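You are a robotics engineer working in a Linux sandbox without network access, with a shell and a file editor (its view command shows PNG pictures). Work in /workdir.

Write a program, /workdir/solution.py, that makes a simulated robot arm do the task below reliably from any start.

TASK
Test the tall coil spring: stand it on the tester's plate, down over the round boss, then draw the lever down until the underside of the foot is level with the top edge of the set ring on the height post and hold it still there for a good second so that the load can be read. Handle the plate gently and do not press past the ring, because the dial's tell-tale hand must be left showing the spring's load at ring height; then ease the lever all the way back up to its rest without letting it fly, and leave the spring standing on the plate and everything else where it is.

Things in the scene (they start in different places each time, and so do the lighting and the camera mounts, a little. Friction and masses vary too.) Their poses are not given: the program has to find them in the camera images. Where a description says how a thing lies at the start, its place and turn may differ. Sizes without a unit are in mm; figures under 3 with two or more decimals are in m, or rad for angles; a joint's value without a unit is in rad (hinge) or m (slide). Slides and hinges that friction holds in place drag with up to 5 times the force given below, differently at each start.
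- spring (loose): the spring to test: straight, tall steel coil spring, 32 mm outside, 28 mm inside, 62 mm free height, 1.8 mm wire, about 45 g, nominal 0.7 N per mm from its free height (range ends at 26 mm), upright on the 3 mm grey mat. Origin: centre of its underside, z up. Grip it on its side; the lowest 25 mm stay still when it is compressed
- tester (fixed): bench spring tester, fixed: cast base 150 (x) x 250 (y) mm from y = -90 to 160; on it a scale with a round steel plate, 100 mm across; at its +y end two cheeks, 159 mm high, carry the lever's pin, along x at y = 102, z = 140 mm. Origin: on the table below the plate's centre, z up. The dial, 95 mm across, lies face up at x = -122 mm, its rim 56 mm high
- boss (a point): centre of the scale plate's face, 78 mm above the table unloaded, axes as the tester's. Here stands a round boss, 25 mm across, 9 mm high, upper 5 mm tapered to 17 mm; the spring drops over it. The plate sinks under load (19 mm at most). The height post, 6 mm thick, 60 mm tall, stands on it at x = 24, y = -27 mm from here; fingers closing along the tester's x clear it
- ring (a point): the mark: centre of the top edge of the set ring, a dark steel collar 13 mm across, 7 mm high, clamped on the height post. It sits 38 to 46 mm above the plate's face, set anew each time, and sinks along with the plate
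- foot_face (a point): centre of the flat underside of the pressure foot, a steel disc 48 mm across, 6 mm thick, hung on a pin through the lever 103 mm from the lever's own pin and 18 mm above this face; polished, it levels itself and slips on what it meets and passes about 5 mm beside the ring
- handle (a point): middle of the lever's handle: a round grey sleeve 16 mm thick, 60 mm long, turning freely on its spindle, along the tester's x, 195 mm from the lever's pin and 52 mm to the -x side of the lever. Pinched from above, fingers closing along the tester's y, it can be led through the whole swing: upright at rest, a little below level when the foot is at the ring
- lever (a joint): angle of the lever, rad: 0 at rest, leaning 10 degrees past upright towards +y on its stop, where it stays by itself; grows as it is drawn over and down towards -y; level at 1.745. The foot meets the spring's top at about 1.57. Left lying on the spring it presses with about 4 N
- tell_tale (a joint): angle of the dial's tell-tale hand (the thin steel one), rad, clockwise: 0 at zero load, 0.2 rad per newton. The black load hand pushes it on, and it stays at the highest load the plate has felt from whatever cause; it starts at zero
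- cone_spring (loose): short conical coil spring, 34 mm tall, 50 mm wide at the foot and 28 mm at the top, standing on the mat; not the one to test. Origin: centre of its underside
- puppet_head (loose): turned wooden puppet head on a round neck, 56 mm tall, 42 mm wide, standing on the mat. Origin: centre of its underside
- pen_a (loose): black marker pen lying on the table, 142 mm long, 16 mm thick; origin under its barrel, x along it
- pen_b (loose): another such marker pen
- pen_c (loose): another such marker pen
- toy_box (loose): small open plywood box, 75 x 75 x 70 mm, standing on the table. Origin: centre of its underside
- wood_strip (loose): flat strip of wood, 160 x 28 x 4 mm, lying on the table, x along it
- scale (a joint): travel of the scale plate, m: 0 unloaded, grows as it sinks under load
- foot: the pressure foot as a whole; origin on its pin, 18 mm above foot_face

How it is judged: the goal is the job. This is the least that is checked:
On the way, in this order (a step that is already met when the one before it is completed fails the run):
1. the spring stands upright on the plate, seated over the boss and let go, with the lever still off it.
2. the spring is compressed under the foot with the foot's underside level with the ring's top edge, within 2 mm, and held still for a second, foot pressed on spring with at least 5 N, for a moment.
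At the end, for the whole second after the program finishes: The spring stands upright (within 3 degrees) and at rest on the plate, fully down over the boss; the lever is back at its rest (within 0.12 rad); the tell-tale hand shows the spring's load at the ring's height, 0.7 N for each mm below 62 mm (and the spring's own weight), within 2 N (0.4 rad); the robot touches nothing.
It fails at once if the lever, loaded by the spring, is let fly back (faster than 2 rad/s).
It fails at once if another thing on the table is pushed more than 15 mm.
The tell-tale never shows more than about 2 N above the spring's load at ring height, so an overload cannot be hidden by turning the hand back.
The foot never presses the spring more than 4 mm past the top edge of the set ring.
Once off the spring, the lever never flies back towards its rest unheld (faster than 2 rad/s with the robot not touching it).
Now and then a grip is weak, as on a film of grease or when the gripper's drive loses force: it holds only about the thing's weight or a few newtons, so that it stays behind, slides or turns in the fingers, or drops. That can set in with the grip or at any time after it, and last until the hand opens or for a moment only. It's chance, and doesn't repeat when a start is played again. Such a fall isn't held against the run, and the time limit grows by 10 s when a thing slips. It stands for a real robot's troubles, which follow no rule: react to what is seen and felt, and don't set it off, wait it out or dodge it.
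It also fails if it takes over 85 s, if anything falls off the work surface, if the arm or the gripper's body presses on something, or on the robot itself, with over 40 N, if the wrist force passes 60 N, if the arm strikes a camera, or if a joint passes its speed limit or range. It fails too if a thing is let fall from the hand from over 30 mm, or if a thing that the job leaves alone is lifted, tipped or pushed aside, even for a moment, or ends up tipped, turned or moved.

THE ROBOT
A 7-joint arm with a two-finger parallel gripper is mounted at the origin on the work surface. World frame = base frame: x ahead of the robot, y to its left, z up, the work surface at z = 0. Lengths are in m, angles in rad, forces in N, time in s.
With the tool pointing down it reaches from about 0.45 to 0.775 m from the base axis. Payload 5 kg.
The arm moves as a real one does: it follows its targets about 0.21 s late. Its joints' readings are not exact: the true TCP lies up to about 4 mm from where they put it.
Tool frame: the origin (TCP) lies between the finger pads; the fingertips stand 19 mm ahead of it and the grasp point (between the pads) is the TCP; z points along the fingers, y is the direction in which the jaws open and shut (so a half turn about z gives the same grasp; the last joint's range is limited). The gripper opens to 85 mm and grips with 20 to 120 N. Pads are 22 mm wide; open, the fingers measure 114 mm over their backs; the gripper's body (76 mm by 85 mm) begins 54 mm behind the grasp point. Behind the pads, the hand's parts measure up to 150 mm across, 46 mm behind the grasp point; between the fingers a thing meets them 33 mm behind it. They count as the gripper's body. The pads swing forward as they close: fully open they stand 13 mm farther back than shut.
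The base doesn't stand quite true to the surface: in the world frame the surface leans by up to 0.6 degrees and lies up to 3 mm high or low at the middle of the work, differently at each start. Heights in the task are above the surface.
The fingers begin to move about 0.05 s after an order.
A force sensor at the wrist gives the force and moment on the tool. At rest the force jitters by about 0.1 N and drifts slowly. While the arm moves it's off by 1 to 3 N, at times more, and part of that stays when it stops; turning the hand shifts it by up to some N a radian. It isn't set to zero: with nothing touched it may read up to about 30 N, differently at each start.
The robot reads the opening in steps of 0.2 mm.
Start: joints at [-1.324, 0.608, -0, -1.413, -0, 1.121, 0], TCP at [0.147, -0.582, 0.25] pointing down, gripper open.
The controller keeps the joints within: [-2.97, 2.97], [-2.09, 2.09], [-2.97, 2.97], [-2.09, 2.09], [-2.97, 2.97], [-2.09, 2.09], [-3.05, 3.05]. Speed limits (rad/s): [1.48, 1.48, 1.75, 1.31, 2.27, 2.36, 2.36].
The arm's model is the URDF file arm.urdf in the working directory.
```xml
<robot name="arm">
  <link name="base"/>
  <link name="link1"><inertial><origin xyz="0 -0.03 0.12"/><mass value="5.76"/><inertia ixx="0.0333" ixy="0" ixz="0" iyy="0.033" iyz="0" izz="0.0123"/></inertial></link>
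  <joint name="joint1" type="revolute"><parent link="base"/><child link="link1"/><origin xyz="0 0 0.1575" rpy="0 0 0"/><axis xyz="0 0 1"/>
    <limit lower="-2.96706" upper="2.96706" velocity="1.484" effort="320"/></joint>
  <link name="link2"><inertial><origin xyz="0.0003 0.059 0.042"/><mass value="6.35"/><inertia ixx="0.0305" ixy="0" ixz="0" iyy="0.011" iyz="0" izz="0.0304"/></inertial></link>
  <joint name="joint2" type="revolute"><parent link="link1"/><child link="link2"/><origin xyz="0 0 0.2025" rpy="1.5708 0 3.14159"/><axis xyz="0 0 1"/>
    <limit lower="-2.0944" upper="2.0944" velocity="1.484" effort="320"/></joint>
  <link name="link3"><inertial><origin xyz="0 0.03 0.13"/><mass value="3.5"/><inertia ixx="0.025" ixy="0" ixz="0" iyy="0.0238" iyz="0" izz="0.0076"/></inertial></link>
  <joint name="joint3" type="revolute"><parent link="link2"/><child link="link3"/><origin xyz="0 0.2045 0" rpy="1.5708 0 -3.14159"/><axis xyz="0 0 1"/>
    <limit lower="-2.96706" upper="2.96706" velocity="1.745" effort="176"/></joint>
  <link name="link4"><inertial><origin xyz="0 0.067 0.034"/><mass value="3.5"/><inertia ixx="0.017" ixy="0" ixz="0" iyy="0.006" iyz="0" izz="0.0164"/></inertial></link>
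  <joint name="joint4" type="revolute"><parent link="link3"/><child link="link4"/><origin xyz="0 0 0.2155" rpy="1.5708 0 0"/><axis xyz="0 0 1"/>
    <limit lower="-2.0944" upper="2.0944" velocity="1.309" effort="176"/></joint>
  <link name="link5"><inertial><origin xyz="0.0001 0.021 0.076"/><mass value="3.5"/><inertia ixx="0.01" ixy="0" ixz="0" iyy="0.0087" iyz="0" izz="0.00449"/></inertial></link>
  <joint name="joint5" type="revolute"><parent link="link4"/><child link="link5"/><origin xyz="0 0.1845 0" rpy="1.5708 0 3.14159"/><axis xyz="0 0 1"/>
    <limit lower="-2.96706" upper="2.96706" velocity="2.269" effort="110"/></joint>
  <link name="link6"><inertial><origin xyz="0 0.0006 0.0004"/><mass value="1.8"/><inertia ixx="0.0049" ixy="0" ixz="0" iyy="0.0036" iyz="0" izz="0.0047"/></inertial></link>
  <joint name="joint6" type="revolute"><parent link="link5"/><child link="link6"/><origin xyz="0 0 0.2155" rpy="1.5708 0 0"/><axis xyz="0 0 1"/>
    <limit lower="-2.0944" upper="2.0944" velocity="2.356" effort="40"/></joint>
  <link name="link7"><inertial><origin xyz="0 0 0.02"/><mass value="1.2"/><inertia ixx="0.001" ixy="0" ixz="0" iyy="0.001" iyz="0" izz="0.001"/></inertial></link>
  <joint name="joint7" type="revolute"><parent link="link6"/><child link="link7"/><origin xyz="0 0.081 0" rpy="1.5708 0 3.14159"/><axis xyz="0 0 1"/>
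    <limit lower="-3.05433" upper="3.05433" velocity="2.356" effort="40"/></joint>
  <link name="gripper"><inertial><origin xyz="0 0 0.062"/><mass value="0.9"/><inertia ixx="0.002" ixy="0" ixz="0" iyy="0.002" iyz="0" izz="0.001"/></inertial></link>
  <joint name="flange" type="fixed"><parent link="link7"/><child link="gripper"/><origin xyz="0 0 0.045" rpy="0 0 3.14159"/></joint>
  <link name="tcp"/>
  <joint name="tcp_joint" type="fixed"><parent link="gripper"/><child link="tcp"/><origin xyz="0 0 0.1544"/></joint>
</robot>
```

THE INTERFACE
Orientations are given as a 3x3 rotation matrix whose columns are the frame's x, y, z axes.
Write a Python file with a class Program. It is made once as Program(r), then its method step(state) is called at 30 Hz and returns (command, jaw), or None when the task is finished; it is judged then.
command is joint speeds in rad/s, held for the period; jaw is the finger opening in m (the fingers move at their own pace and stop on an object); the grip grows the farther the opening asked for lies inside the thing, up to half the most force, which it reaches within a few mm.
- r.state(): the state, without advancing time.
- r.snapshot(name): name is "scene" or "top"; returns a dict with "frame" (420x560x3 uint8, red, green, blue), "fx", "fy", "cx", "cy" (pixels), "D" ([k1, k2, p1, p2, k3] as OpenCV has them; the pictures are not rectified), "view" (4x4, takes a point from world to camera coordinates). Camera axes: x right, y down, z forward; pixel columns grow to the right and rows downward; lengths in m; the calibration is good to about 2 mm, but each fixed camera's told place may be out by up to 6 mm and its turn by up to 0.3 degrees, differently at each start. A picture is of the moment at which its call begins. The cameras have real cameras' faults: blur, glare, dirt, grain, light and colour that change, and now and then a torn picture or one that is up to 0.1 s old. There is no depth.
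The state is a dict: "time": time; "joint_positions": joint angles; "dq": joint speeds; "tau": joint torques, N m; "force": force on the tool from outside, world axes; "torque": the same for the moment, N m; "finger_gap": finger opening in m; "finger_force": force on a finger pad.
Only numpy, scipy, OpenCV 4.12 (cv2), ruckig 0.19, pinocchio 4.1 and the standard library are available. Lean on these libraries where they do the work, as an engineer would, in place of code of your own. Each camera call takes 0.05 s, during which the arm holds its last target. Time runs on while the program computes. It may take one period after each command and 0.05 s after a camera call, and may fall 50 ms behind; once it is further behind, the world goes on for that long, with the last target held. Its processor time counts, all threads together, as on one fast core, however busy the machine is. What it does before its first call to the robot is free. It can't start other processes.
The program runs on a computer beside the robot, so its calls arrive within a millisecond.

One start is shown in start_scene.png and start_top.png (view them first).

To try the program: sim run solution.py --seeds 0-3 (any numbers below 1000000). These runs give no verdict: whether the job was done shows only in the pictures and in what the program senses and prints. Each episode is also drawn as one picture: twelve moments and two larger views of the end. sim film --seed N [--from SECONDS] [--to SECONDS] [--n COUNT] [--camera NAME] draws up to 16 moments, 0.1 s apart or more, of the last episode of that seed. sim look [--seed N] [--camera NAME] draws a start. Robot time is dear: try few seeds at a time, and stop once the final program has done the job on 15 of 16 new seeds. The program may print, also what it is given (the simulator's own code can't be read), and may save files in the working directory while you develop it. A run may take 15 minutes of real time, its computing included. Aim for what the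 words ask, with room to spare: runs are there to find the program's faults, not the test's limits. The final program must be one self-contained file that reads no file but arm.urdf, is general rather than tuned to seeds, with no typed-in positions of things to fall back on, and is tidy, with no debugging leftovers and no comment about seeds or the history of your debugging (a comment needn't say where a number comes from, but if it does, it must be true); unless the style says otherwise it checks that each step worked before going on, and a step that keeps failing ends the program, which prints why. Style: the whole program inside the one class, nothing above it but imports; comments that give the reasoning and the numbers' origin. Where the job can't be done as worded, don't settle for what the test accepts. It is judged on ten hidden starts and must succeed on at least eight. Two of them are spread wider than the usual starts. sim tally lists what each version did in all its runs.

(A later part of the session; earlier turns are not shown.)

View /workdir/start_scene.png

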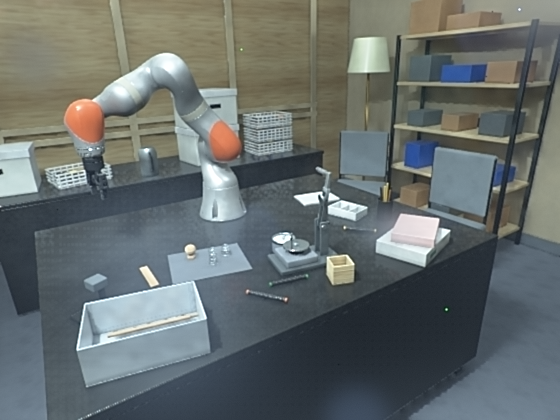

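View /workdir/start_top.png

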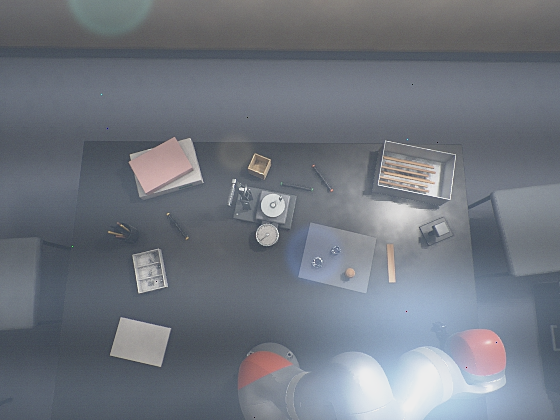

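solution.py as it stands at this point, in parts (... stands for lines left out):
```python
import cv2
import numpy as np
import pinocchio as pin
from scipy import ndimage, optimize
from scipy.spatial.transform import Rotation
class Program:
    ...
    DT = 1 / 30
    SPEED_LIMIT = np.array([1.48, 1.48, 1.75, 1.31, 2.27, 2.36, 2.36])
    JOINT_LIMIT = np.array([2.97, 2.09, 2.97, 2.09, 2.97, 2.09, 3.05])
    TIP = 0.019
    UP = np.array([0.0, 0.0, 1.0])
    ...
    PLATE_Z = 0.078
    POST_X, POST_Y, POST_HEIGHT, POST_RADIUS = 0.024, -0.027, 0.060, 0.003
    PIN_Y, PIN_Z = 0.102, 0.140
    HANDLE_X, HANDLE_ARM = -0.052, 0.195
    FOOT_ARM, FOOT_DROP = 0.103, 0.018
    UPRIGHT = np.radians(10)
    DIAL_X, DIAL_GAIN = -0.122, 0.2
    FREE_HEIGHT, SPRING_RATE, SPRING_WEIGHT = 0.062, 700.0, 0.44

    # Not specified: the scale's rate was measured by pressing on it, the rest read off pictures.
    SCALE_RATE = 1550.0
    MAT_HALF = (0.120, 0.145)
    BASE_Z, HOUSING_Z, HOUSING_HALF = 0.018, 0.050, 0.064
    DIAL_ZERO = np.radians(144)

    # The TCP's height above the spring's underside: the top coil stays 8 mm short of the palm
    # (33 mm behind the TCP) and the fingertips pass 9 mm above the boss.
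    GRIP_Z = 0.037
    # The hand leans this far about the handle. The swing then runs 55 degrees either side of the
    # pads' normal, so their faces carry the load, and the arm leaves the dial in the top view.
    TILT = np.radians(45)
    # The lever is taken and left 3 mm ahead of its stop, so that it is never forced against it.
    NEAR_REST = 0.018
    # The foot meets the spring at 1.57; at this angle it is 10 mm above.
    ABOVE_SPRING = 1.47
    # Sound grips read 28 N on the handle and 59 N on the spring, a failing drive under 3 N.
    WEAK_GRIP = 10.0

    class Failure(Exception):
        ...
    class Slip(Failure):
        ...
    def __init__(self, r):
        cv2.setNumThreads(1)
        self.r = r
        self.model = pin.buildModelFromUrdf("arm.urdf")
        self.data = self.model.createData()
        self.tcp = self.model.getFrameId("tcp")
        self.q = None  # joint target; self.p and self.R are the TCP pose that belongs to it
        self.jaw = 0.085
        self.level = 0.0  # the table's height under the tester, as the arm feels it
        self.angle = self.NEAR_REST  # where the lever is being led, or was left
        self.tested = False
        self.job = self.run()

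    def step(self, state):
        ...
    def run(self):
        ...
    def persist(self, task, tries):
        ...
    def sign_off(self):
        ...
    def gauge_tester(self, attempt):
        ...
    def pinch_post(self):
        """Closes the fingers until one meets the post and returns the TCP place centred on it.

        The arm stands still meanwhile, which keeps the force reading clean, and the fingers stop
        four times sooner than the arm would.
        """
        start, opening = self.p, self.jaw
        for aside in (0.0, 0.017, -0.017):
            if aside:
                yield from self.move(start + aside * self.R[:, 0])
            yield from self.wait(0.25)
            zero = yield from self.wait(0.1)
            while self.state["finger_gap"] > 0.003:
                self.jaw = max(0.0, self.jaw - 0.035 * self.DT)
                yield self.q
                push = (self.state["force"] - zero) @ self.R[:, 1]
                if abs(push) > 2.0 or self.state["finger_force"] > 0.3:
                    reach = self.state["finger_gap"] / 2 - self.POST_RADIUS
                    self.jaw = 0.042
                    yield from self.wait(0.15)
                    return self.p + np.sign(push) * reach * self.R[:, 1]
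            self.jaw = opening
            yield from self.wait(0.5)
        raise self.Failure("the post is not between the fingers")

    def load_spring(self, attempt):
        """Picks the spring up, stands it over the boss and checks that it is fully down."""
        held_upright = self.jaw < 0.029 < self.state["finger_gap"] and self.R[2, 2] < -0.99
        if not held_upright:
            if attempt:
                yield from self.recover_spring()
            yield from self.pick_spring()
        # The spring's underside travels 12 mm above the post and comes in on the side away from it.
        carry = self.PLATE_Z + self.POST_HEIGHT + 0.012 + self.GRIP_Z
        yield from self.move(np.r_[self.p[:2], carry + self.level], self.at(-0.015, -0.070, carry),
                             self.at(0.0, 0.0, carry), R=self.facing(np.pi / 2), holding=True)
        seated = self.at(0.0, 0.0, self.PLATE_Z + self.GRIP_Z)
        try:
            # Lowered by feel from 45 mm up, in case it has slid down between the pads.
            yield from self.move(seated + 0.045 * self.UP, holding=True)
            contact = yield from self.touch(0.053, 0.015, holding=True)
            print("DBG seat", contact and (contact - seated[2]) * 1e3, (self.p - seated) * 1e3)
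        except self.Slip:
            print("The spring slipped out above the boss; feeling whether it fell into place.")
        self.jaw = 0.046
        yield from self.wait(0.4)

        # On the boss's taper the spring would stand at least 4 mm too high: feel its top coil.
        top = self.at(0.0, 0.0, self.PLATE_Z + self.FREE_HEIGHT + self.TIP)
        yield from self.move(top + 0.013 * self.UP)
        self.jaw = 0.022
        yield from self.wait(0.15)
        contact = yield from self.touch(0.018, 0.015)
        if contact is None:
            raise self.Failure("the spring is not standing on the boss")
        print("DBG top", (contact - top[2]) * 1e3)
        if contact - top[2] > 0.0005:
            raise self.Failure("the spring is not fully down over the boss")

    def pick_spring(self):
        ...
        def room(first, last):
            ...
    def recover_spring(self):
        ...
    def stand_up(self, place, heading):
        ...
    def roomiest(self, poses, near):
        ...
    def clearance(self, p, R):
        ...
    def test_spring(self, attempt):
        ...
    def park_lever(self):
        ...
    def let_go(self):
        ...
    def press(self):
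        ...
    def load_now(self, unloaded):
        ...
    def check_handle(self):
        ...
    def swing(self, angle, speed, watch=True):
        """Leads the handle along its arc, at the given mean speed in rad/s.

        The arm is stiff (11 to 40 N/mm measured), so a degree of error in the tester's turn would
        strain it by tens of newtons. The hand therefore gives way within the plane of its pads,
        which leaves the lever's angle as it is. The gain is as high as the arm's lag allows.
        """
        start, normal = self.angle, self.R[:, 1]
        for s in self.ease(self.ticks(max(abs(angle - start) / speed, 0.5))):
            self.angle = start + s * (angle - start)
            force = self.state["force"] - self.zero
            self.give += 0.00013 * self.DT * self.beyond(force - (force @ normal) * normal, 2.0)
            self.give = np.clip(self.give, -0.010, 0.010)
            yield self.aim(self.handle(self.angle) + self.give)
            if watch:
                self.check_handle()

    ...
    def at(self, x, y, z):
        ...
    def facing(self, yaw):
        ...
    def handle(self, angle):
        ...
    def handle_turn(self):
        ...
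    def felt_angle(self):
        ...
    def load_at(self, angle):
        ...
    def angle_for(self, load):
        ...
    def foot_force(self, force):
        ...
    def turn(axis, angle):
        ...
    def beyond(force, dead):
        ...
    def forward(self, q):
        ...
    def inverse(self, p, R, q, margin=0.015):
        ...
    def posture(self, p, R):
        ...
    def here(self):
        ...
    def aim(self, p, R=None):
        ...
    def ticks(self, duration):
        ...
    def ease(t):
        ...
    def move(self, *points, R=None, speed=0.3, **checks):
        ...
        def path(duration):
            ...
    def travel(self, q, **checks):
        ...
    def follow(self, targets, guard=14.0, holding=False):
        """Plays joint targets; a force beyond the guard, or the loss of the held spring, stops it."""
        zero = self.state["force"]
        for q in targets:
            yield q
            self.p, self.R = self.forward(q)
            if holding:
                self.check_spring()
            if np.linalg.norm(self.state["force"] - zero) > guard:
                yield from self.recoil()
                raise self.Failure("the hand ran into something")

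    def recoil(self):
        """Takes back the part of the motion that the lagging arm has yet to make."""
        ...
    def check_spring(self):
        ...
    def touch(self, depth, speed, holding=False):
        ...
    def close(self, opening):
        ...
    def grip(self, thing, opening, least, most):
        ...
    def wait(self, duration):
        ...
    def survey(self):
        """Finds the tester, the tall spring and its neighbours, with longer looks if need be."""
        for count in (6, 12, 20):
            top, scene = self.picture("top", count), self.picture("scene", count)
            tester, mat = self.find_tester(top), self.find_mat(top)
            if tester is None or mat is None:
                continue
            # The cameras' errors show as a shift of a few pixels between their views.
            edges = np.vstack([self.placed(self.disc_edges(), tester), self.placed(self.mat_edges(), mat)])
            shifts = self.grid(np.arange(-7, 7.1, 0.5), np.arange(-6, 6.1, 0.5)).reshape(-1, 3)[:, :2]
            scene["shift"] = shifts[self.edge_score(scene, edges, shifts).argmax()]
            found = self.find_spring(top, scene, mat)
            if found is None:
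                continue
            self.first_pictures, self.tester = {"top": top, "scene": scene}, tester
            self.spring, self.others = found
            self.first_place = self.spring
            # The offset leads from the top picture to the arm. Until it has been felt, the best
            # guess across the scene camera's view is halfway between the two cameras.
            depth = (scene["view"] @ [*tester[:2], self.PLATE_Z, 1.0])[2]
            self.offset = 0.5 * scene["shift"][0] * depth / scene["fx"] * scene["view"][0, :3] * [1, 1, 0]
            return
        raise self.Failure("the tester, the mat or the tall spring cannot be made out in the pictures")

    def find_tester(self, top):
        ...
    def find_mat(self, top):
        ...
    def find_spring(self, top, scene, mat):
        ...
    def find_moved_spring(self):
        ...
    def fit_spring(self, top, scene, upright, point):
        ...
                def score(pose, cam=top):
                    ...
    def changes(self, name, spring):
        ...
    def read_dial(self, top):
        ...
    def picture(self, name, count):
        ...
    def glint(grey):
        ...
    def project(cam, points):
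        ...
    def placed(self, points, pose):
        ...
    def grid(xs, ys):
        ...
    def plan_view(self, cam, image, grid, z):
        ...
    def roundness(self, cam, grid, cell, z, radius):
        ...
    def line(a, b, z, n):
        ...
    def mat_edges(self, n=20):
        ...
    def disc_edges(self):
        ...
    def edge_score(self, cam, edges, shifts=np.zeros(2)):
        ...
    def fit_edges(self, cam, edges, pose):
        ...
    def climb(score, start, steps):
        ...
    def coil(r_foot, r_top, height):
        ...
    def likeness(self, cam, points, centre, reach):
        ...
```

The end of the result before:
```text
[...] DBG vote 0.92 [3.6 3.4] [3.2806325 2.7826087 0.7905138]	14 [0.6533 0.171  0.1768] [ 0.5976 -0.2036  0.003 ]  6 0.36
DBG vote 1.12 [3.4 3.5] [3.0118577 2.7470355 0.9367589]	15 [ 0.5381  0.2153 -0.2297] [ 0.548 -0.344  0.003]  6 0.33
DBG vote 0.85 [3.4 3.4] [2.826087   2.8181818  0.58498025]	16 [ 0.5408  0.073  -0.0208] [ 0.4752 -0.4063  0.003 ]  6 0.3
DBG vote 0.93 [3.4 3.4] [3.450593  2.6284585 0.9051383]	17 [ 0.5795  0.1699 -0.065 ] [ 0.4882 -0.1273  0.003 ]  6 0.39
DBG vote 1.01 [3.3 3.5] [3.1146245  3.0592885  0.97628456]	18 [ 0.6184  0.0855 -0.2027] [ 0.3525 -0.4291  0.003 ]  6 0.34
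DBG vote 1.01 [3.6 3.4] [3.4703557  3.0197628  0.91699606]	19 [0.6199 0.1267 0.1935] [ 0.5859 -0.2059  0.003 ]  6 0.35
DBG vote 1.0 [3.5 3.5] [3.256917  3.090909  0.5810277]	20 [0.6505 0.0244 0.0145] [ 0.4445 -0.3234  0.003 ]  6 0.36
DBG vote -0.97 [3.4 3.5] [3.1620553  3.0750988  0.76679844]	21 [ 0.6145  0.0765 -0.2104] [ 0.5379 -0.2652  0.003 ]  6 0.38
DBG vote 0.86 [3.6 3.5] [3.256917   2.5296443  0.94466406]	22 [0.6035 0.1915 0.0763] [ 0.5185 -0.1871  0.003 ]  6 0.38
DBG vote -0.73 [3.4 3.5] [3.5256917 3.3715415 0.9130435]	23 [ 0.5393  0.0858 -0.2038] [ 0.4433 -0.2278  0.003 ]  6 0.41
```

```bash
cd /workdir; python3 - <<'E'
s=open('solution.py').read()
def rep(a,b):
    global s
    assert s.count(a)==1,(a,s.count(a)); s=s.replace(a,b)
rep("            contact = yield from self.touch(0.053, 0.015, holding=True)\n","            yield from self.touch(0.053, 0.015, holding=True)\n")
s='\n'.join(l for l in s.split('\n') if 'DBG' not in l)
rep('''        """Plays joint targets; a force beyond the guard, or the loss of the held spring, stops it."""
        zero = self.state["force"]
''','''        """Plays joint targets; a force beyond the guard, or the loss of the held spring, stops it."""
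        zero = np.array(self.state["force"])
''')
rep('''                raise self.Failure("the hand ran into something")
''','''                raise self.Failure("the hand ran into something")
            # The reading drifts as the hand turns, a knock is sudden: the zero trails by a second.
            zero += self.DT * (self.state["force"] - zero)
''')
rep('if abs(push) > 2.0 or self.state["finger_force"] > 0.3:','if abs(push) > 3.0 or self.state["finger_force"] > 0.6:')
rep("taken and left 3 mm ahead","taken and left 3.5 mm ahead")
rep("the rest read off pictures","the rest estimated from pictures")
rep("The gain is as high as the arm's lag allows.","At 40 N/mm the gain makes a loop as quick as\n        the arm's 0.21 s lag, so it cannot be much higher.")
rep('''        self.q = None  # joint target; self.p and self.R are the TCP pose that belongs to it
        self.jaw = 0.085
        self.level = 0.0  # the table's height under the tester, as the arm feels it
        self.angle = self.NEAR_REST  # where the lever is being led, or was left
        self.tested = False
''','''        self.state = self.home = None
        self.q = self.p = self.R = None  # the joint target and the TCP pose that belongs to it
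        self.jaw = 0.085
        # As the top camera has them: the tester's x, y and turn, the spring's foot now and at
        # first, and its neighbours' x, y.
        self.tester = self.spring = self.first_place = self.others = self.first_pictures = None
        self.offset = np.zeros(3)  # from the top camera's x, y to the arm's
        self.level = 0.0  # the table's height under the tester, as the arm feels it
        self.ring_load = None  # the load on the plate with the foot at the ring
        self.angle = self.NEAR_REST  # where the lever is being led, or was left
        self.zero = self.give = None  # wrist force before taking the handle; the hand's yield since
        self.tested = False
''')
rep("""            # The offset leads from the top picture to the arm. Until it has been felt, the best
            # guess across the scene camera's view is halfway between the two cameras.
""","""            # Until the offset has been felt, the best guess across the scene camera's view is
            # halfway between the two cameras.
""")
open('solution.py','w').write(s)
E
awk 'length>120' solution.py; wc -l solution.py; sed -n 1,520p solution.py
```

```text
934 solution.py
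import cv2
import numpy as np
import pinocchio as pin
from scipy import ndimage, optimize
from scipy.spatial.transform import Rotation


class Program:
    """Stands the tall spring on the tester and presses it down to the set ring.

    A pixel spans 4 mm and a camera may be a centimetre out, so the pictures only say roughly where
    things are. The millimetres come from touch: the fingers feel the plate, the height post and
    the ring, which ties the tester to the arm's own coordinates and gives the ring's height.
    The job is a generator that yields one joint target per period. Units: m, rad, N, s.
    """

    # The robot, as specified.
    DT = 1 / 30
    SPEED_LIMIT = np.array([1.48, 1.48, 1.75, 1.31, 2.27, 2.36, 2.36])
    JOINT_LIMIT = np.array([2.97, 2.09, 2.97, 2.09, 2.97, 2.09, 3.05])
    TIP = 0.019
    UP = np.array([0.0, 0.0, 1.0])

    # The tester in its own frame, and the spring, as specified.
    PLATE_Z = 0.078
    POST_X, POST_Y, POST_HEIGHT, POST_RADIUS = 0.024, -0.027, 0.060, 0.003
    PIN_Y, PIN_Z = 0.102, 0.140
    HANDLE_X, HANDLE_ARM = -0.052, 0.195
    FOOT_ARM, FOOT_DROP = 0.103, 0.018
    UPRIGHT = np.radians(10)
    DIAL_X, DIAL_GAIN = -0.122, 0.2
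    FREE_HEIGHT, SPRING_RATE, SPRING_WEIGHT = 0.062, 700.0, 0.44

    # Not specified: the scale's rate was measured by pressing on it, the rest estimated from pictures.
    SCALE_RATE = 1550.0
    MAT_HALF = (0.120, 0.145)
    BASE_Z, HOUSING_Z, HOUSING_HALF = 0.018, 0.050, 0.064
    DIAL_ZERO = np.radians(144)

    # The TCP's height above the spring's underside: the top coil stays 8 mm short of the palm
    # (33 mm behind the TCP) and the fingertips pass 9 mm above the boss.
    GRIP_Z = 0.037
    # The hand leans this far about the handle. The swing then runs 55 degrees either side of the
    # pads' normal, so their faces carry the load, and the arm leaves the dial in the top view.
    TILT = np.radians(45)
    # The lever is taken and left 3.5 mm ahead of its stop, so that it is never forced against it.
    NEAR_REST = 0.018
    # The foot meets the spring at 1.57; at this angle it is 10 mm above.
    ABOVE_SPRING = 1.47
    # Sound grips read 28 N on the handle and 59 N on the spring, a failing drive under 3 N.
    WEAK_GRIP = 10.0

    class Failure(Exception):
        """A step did not work; the message says why."""

    class Slip(Failure):
        """The grip on the spring or on the handle gave way."""

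    def __init__(self, r):
        cv2.setNumThreads(1)
        self.r = r
        self.model = pin.buildModelFromUrdf("arm.urdf")
        self.data = self.model.createData()
        self.tcp = self.model.getFrameId("tcp")
        self.state = self.home = None
        self.q = self.p = self.R = None  # the joint target and the TCP pose that belongs to it
        self.jaw = 0.085
        # As the top camera has them: the tester's x, y and turn, the spring's foot now and at
        # first, and its neighbours' x, y.
        self.tester = self.spring = self.first_place = self.others = self.first_pictures = None
        self.offset = np.zeros(3)  # from the top camera's x, y to the arm's
        self.level = 0.0  # the table's height under the tester, as the arm feels it
        self.ring_load = None  # the load on the plate with the foot at the ring
        self.angle = self.NEAR_REST  # where the lever is being led, or was left
        self.zero = self.give = None  # wrist force before taking the handle; the hand's yield since
        self.tested = False
        self.job = self.run()

    def step(self, state):
        self.state = state
        if self.q is None:
            self.q = self.home = np.array(state["joint_positions"], float)
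            self.p, self.R = self.forward(self.q)
        target = next(self.job, None)
        if target is None:
            return None
        most = 0.85 * self.SPEED_LIMIT
        speed = np.clip((target - self.q) / self.DT, -most, most)
        self.q = self.q + speed * self.DT
        return speed, self.jaw

    # ------------------------------------------------------------------ the job

    def run(self):
        try:
            self.survey()
            yield from self.persist(self.gauge_tester, 2)
            yield from self.persist(self.load_spring, 4)
            yield from self.persist(self.test_spring, 4)
            yield from self.sign_off()
        except self.Failure as why:
            print(f"Giving up: {why}")

    def persist(self, task, tries):
        """Runs a step until it works, backing the hand straight out after each failure."""
        for attempt in range(tries):
            try:
                return (yield from task(attempt))
            except self.Failure as why:
                print(f"{task.__name__}, try {attempt + 1}, at {self.state['time']:.0f} s: {why}")
                yield from self.wait(0.3)
                yield from self.move(self.p - 0.07 * self.R[:, 2], guard=np.inf)
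        raise self.Failure(f"{task.__name__} failed {tries} times")

    def sign_off(self):
        """Swings the arm clear of the dial and reports what the tell-tale was left showing."""
        yield from self.travel(self.q - 0.3 * np.eye(7)[0])
        yield from self.wait(0.4)
        shown = self.read_dial(self.picture("top", 4))
        reading = "cannot be made out" if shown is None else f"shows {shown:.1f} N"
        print(f"Finished. The tell-tale {reading}; the load at the ring is {self.ring_load:.1f} N.")

    def gauge_tester(self, attempt):
        """Feels the plate's height, the post's place and the ring's height."""
        # The same opening for plate and ring, so that the fingertips stand alike for both: it
        # passes the 6 mm post and lands on the 13 mm ring.
        slot = 0.0085
        face = self.PLATE_Z + self.TIP
        self.jaw = slot
        # This spot stays on the plate and off boss and post with the picture 16 mm out.
        spot = (-0.040, 0.019)
        yield from self.travel(self.posture(self.at(*spot, 0.20), self.facing(np.pi / 2)))
        yield from self.move(self.at(*spot, face + 0.011))
        plate = yield from self.touch(0.024, 0.012)
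        if plate is None:
            raise self.Failure("the plate is not under the fingers")
        self.level = plate - face

        # The fingertips go 9 mm below the post's top, 5 mm above the highest ring.
        clear, beside = face + self.POST_HEIGHT + 0.016, face + self.POST_HEIGHT - 0.009
        yield from self.move(self.at(*spot, clear))
        self.jaw = 0.050
        yield from self.move(self.at(self.POST_X, self.POST_Y, clear))
        yield from self.move(self.at(self.POST_X, self.POST_Y, beside))
        # A pinch gives the post's place along the jaws only, and is true only if the post met the
        # flat of a 22 mm pad. So go on crosswise until a correction stays well inside that.
        for count in range(4):
            post = yield from self.pinch_post()
            settled = count > 0 and np.linalg.norm(post - self.p) < 0.009
            yield from self.move(post, R=self.R if settled else self.facing(count % 2 * np.pi / 2))
            if settled:
                break
        else:
            raise self.Failure("the pinches on the post do not agree")
        # The picture's error is nearly the same all over the table, so everything moves with it.
        error = (self.p - self.at(self.POST_X, self.POST_Y, 0.0))[:2]
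        self.offset = self.offset + [*error, 0.0]

        self.jaw = slot
        yield from self.wait(0.2)
        ring = yield from self.touch(0.020, 0.010)
        if ring is None or not 0.0365 < ring - plate < 0.0475:
            raise self.Failure("no ring is felt 38 to 46 mm above the plate")
        height = np.clip(ring - plate, 0.038, 0.046)
        self.ring_load = self.SPRING_RATE * (self.FREE_HEIGHT - height) + self.SPRING_WEIGHT
        print(f"The ring is {1000 * height:.1f} mm above the plate: {self.ring_load:.1f} N to be shown.")
        yield from self.move(self.at(self.POST_X, self.POST_Y, clear))

    def pinch_post(self):
        """Closes the fingers until one meets the post and returns the TCP place centred on it.

        The arm stands still meanwhile, which keeps the force reading clean, and the fingers stop
        four times sooner than the arm would.
        """
        start, opening = self.p, self.jaw
        for aside in (0.0, 0.017, -0.017):
            if aside:
                yield from self.move(start + aside * self.R[:, 0])
            yield from self.wait(0.25)
            zero = yield from self.wait(0.1)
            while self.state["finger_gap"] > 0.003:
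                self.jaw = max(0.0, self.jaw - 0.035 * self.DT)
                yield self.q
                push = (self.state["force"] - zero) @ self.R[:, 1]
                if abs(push) > 3.0 or self.state["finger_force"] > 0.6:
                    reach = self.state["finger_gap"] / 2 - self.POST_RADIUS
                    self.jaw = 0.042
                    yield from self.wait(0.15)
                    return self.p + np.sign(push) * reach * self.R[:, 1]
            self.jaw = opening
            yield from self.wait(0.5)
        raise self.Failure("the post is not between the fingers")

    def load_spring(self, attempt):
        """Picks the spring up, stands it over the boss and checks that it is fully down."""
        held_upright = self.jaw < 0.029 < self.state["finger_gap"] and self.R[2, 2] < -0.99
        if not held_upright:
            if attempt:
                yield from self.recover_spring()
            yield from self.pick_spring()
        # The spring's underside travels 12 mm above the post and comes in on the side away from it.
        carry = self.PLATE_Z + self.POST_HEIGHT + 0.012 + self.GRIP_Z
        yield from self.move(np.r_[self.p[:2], carry + self.level], self.at(-0.015, -0.070, carry),
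                             self.at(0.0, 0.0, carry), R=self.facing(np.pi / 2), holding=True)
        seated = self.at(0.0, 0.0, self.PLATE_Z + self.GRIP_Z)
        try:
            # Lowered by feel from 45 mm up, in case it has slid down between the pads.
            yield from self.move(seated + 0.045 * self.UP, holding=True)
            yield from self.touch(0.053, 0.015, holding=True)
        except self.Slip:
            print("The spring slipped out above the boss; feeling whether it fell into place.")
        self.jaw = 0.046
        yield from self.wait(0.4)

        # On the boss's taper the spring would stand at least 4 mm too high: feel its top coil.
        top = self.at(0.0, 0.0, self.PLATE_Z + self.FREE_HEIGHT + self.TIP)
        yield from self.move(top + 0.013 * self.UP)
        self.jaw = 0.022
        yield from self.wait(0.15)
        contact = yield from self.touch(0.018, 0.015)
        if contact is None:
            raise self.Failure("the spring is not standing on the boss")
        if contact - top[2] > 0.0005:
            raise self.Failure("the spring is not fully down over the boss")

    def pick_spring(self):
        """Grips the upright spring, centred both ways.

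        The picture leaves it some 3 mm out and the boss has 1.5 mm of play, so the fingers first
        nudge it onto their middle along one direction, then turn a quarter and grip.
        """
        spot = self.spring + self.offset + (self.level + self.GRIP_Z) * self.UP

        def room(first, last):
            return min(self.clearance(spot, self.facing(a)) for a in np.linspace(first, last, 7))

        # Of the turns within the last joint's range, the roomiest; with 25 mm of room, the nearest.
        yaws = np.radians(np.arange(-120, 61, 10))
        yaws = yaws[self.tester[2] + yaws + np.pi / 2 - np.arctan2(spot[1], spot[0]) < 2.9]
        first = max(yaws, key=lambda a: min(room(a, a + np.pi / 2), 0.025) - 0.001 * abs(a))
        last = first + np.pi / 2
        if room(first, last) < 0.002:
            first = last = max(yaws + np.pi / 2, key=lambda a: room(a, a))
            if room(first, last) < -0.004:
                raise self.Failure("there is no room for the fingers beside the spring")
        self.jaw = 0.052
        above = np.r_[spot[:2], max(spot[2] + 0.075, 0.15, self.p[2])]
        yield from self.move(above, spot + 0.055 * self.UP, R=self.facing(first))
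        yield from self.move(spot, speed=0.06, guard=8.0)
        yield from self.wait(0.2)
        if last != first:
            yield from self.close(0.033)
            self.jaw = 0.048
            yield from self.wait(0.1)
            yield from self.move(spot, R=self.facing(last))
            yield from self.wait(0.15)
        yield from self.grip("spring", 0.028, 0.030, 0.035)

    def recover_spring(self):
        """Finds the spring after a mishap and, if it has fallen over, stands it up again."""
        # Back in its first posture the arm hides nothing, and only the spring has changed.
        yield from self.move(np.r_[self.p[:2], max(self.p[2], 0.22)])
        yield from self.travel(self.home)
        yield from self.wait(0.4)
        place, heading = self.find_moved_spring()
        print(f"The spring {'stands' if heading is None else 'lies'} at {np.round(place, 3)}.")
        if heading is None:
            self.spring = place
        else:
            yield from self.stand_up(place, heading)
            self.spring = self.first_place
        yield from self.travel(self.posture(np.r_[self.spring[:2], 0.22], self.facing(0.0)))

    def stand_up(self, place, heading):
        """Takes the lying spring with the hand leaning over one end, turns the hand a quarter so
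        that this end comes up, and sets the spring down where it first stood."""
        shift = self.offset + self.level * self.UP
        takes, puts = [], []
        for yaw in (heading, heading + np.pi):
            # The pads' lower corners stay 5 mm off the surface and straddle the spring's middle.
            grasp = place + shift + self.turn("z", yaw) @ [0.006, 0.0, 0.027]
            for lean in np.radians([45, 30]):
                R = self.turn("z", yaw) @ self.turn("y", lean) @ np.diag([1.0, -1.0, -1.0])
                takes += [(grasp, R), (grasp, R @ self.turn("z", np.pi))]
        grasp, R, over = self.roomiest(takes, self.q)
        end = -R[:, 2] * [1, 1, 0] / np.linalg.norm(R[:2, 2])
        R_up = pin.exp3(np.pi / 2 * np.cross(end, self.UP)) @ R
        for yaw in np.radians(np.arange(0, 360, 30)):
            # The spring's axis, 11 mm below the TCP when taken, is now 11 mm beside it.
            about = self.turn("z", yaw)
            puts.append((self.first_place + shift - 0.011 * about @ end + self.GRIP_Z * self.UP, about @ R_up))
        put, _, over_put = self.roomiest(puts, over)

        self.jaw = 0.056
        yield from self.travel(over)
        yield from self.move(grasp + 0.040 * self.UP)
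        yield from self.move(grasp, speed=0.03, guard=6.0)
        yield from self.wait(0.2)
        yield from self.grip("spring", 0.028, 0.030, 0.035)
        yield from self.move(self.forward(over)[0], holding=True)
        yield from self.travel(over_put, holding=True)
        yield from self.move(put + 0.012 * self.UP, holding=True)
        yield from self.touch(0.020, 0.010, holding=True)
        self.jaw = 0.056
        yield from self.wait(0.4)
        yield from self.move(self.forward(over_put)[0])

    def roomiest(self, poses, near):
        """Of the reachable poses, the one with room for the hand and the least joint travel from
        near; with it the posture 0.2 m above, from which the hand can turn freely."""
        choices = []
        for p, R in poses:
            try:
                over = self.posture(p + 0.2 * self.UP, R)
                self.inverse(p, R, self.inverse(p + 0.1 * self.UP, R, over), margin=0.05)
            except self.Failure:
                continue
            choices.append((min(self.clearance(p, R), 0.015) - 0.001 * np.abs(over - near).max(), p, R, over))
        if not choices:
            raise self.Failure("the fallen spring cannot be reached")
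        merit, *best = max(choices, key=lambda choice: choice[0])
        if merit < -0.008:
            raise self.Failure("there is no room for the hand beside the fallen spring")
        return best

    def clearance(self, p, R):
        """The least distance between the half-open hand, as balls, and what stands about, as drums."""
        balls = np.array([(side * y, z, radius) for side in (-1, 1) for y, z, radius in (
            (0.033, 0.006, 0.014), (0.035, -0.015, 0.016), (0.045, -0.046, 0.022),
            (0.0, -0.090, 0.048), (0.0, -0.140, 0.050), (0.0, -0.220, 0.075))])
        centres = p + balls[:, :2] @ R[:, 1:].T
        tester = [(self.POST_X, self.POST_Y, self.PLATE_Z + self.POST_HEIGHT, 0.007), (0.0, 0.115, 0.340, 0.035),
                  (0.0, 0.0, self.PLATE_Z, 0.050), (0.0, 0.0, self.HOUSING_Z, 0.075), (self.DIAL_X, 0.0, 0.056, 0.048)]
        drums = [(self.at(*top), radius) for *top, radius in tester]
        drums += [(np.r_[xy, 0.059 + self.level] + self.offset, 0.025) for xy in self.others]
        return min((np.hypot(np.maximum(np.linalg.norm((centres - top)[:, :2], axis=1) - radius, 0),
                             np.maximum(centres[:, 2] - top[2], 0)) - balls[:, 2]).min() for top, radius in drums)

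    def test_spring(self, attempt):
        """Takes the handle, presses to the ring, holds, and leads the lever back to its rest."""
        R = self.handle_turn()
        self.jaw, self.give = 0.045, np.zeros(3)
        rise = [] if attempt else [np.r_[self.p[:2], 0.23]]
        yield from self.move(*rise, self.handle(self.angle) - 0.07 * R[:, 2], R=R)
        yield from self.move(self.handle(self.angle), speed=0.08)
        yield from self.wait(0.3)
        self.zero = yield from self.wait(0.15)
        yield from self.grip("handle", 0.0145, 0.0148, 0.018)
        try:
            if not self.tested:
                yield from self.press()
                self.tested = True
            if self.angle > self.ABOVE_SPRING:
                yield from self.swing(self.ABOVE_SPRING, 0.25)
            yield from self.swing(self.NEAR_REST, 0.38)
        except self.Failure:
            yield from self.park_lever()
            raise
        yield from self.let_go()
        yield from self.move(self.p - 0.07 * R[:, 2])

    def park_lever(self):
        """Leaves the lever at the nearer place where it stays by itself, to be gripped anew: its
        rest, or lying on the spring with its own 4 N. One that has left the fingers falls there."""
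        lying = self.angle_for(4.0 + self.SPRING_WEIGHT)
        if self.state["finger_gap"] > 0.0148:
            yield from self.swing(self.NEAR_REST if self.angle < 0.7 else lying, 0.3, watch=False)
        else:
            self.angle = self.NEAR_REST if self.angle < self.UPRIGHT else lying
        yield from self.let_go()

    def let_go(self):
        yield from self.wait(0.3)
        self.jaw = 0.045
        yield from self.wait(0.45)

    def press(self):
        """Closes in on the ring's load from below, since the tell-tale never comes back."""
        # Above the spring the wrist feels the lever's weight and friction alone. Friction counts
        # the same as in the press only if the lever comes there going down.
        if self.angle > self.ABOVE_SPRING:
            yield from self.swing(self.ABOVE_SPRING - 0.06, 0.25)
        yield from self.swing(self.ABOVE_SPRING, 0.35)
        yield from self.wait(0.35)
        unloaded = self.foot_force((yield from self.wait(0.25)))
        # The first stop is 2.5 N short, which is 3.6 mm of spring or 10 mm at the handle: well
        # more than the arm's own error. 2 mm of spring, the tolerance, is 1.4 N.
        load = self.ring_load - 2.5
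        for _ in range(4):
            yield from self.swing(self.angle_for(load), 0.11 if self.angle < 1.6 else 0.05)
            missing = self.ring_load - (yield from self.load_now(unloaded))
            if -0.7 < missing < 0.3:
                break
            load += missing
            if abs(load - self.ring_load) > 2.5:
                raise self.Failure("the load on the plate does not fit the lever's angle")
        else:
            raise self.Failure("the load does not settle at the ring's")
        for _ in range(round(1.5 / self.DT)):
            yield self.q
            self.check_handle()
        print(f"Held at the ring with {self.ring_load - missing:.1f} N on the plate.")

    def load_now(self, unloaded):
        """The load on the plate, from the lever's angle, the wrist force and the dial."""
        yield from self.wait(0.35)
        force = yield from self.wait(0.25)
        self.check_handle()
        felt = [self.load_at(self.felt_angle()), self.foot_force(force) - unloaded + self.SPRING_WEIGHT]
        dial = self.read_dial(self.picture("top", 4))
        if dial is None:
            # The wrist force is the rougher of the two: its error counts double at the foot.
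            return np.average(felt, weights=[2, 1])
        # The dial is the most direct, but may be misread or be left from an earlier try, so it
        # can move the median by half a newton at most.
        middle = np.median(felt + [dial])
        return middle + np.clip(dial - middle, -1.0, 1.0) / 2

    def check_handle(self):
        if self.state["finger_gap"] > 0.018 or self.state["finger_force"] < self.WEAK_GRIP:
            raise self.Slip("the grip on the handle gave way")

    def swing(self, angle, speed, watch=True):
        """Leads the handle along its arc, at the given mean speed in rad/s.

        The arm is stiff (11 to 40 N/mm measured), so a degree of error in the tester's turn would
        strain it by tens of newtons. The hand therefore gives way within the plane of its pads,
        which leaves the lever's angle as it is. At 40 N/mm the gain makes a loop as quick as
        the arm's 0.21 s lag, so it cannot be much higher.
        """
        start, normal = self.angle, self.R[:, 1]
        for s in self.ease(self.ticks(max(abs(angle - start) / speed, 0.5))):
            self.angle = start + s * (angle - start)
            force = self.state["force"] - self.zero
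            self.give += 0.00013 * self.DT * self.beyond(force - (force @ normal) * normal, 2.0)
            self.give = np.clip(self.give, -0.010, 0.010)
            yield self.aim(self.handle(self.angle) + self.give)
            if watch:
                self.check_handle()

    # ------------------------------------------------------------------ the tester's geometry

    def at(self, x, y, z):
        """A point of the tester, in the arm's coordinates."""
        return self.placed(np.array([x, y, z + self.level]), self.tester) + self.offset

    def facing(self, yaw):
        """Tool down, the jaws closing along the tester's y (yaw 0) or x (a quarter turn)."""
        return self.turn("z", self.tester[2] + yaw) @ np.diag([1.0, -1.0, -1.0])

    def handle(self, angle):
        over = angle - self.UPRIGHT
        return self.at(self.HANDLE_X, self.PIN_Y - self.HANDLE_ARM * np.sin(over),
                       self.PIN_Z + self.HANDLE_ARM * np.cos(over))

    def handle_turn(self):
        """The hand's turn for the swing. With the tester near the base the elbow would fold too
        far; a turn about the jaws' own axis takes the wrist outwards and leaves the pads' plane."""
        for lean in np.radians([0, 8, 16, 24, 32, -12]):
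            R = self.facing(0.0) @ self.turn("x", self.TILT) @ self.turn("y", -lean)
            try:
                q = self.posture(self.handle(0.0) - 0.07 * R[:, 2], R)
                for angle in np.linspace(0.0, 1.95, 7):
                    q = self.inverse(self.handle(angle), R, q, margin=0.07)
            except self.Failure:
                continue
            return R
        raise self.Failure("the lever's swing is out of reach")

    def felt_angle(self):
        """The lever angle that puts the handle midway between the pads, where the joints say they are."""
        here = self.here()
        return optimize.brentq(lambda a: (self.handle(a) - here) @ self.R[:, 1], 1.0, 2.3)

    def load_at(self, angle):
        """The load on the plate at a lever angle: spring and scale yield in series."""
        face = self.PIN_Z + self.FOOT_ARM * np.cos(angle - self.UPRIGHT) - self.FOOT_DROP
        travel = self.PLATE_Z + self.FREE_HEIGHT - face + self.SPRING_WEIGHT / self.SPRING_RATE
        return travel / (1 / self.SPRING_RATE + 1 / self.SCALE_RATE)

    def angle_for(self, load):
        return optimize.brentq(lambda a: self.load_at(a) - load, 1.0, 2.3)

    def foot_force(self, force):
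        """The upward force at the foot that balances a wrist force about the lever's pin."""
        angle = self.felt_angle()
        back = (self.handle(angle - 0.001) - self.handle(angle + 0.001)) / 0.002
        return (force - self.zero) @ back / (self.FOOT_ARM * np.sin(angle - self.UPRIGHT))

    # ------------------------------------------------------------------ motion

    @staticmethod
    def turn(axis, angle):
        return Rotation.from_euler(axis, angle).as_matrix()

    @staticmethod
    def beyond(force, dead):
        """The part of a force that exceeds the sensor's error."""
        size = np.linalg.norm(force)
        return force * max(0.0, size - dead) / max(size, dead)

    def forward(self, q):
        pin.framesForwardKinematics(self.model, self.data, q)
        pose = self.data.oMf[self.tcp]
        return pose.translation.copy(), pose.rotation.copy()

    def inverse(self, p, R, q, margin=0.015):
        """Newton's method from q. Joint 3 stays put, so a pose always has the same joint angles
        and the same error, and what was felt there stays true."""
        q, free = q.copy(), [0, 1, 3, 4, 5, 6]
        for _ in range(40):
            p_now, R_now = self.forward(q)
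            error = np.r_[p - p_now, pin.log3(R @ R_now.T)]
            if np.abs(error).max() < 1e-6:
                break
            J = pin.computeFrameJacobian(self.model, self.data, q, self.tcp, pin.LOCAL_WORLD_ALIGNED)[:, free]
            dq = J.T @ np.linalg.solve(J @ J.T + 1e-6 * np.eye(6), error)
            q[free] += dq / max(1.0, np.abs(dq).max() / 0.3)
        if np.abs(error).max() > 1e-3 or (np.abs(q) > self.JOINT_LIMIT - margin).any():
            raise self.Failure(f"the point {np.round(p, 3)} is out of reach")
```

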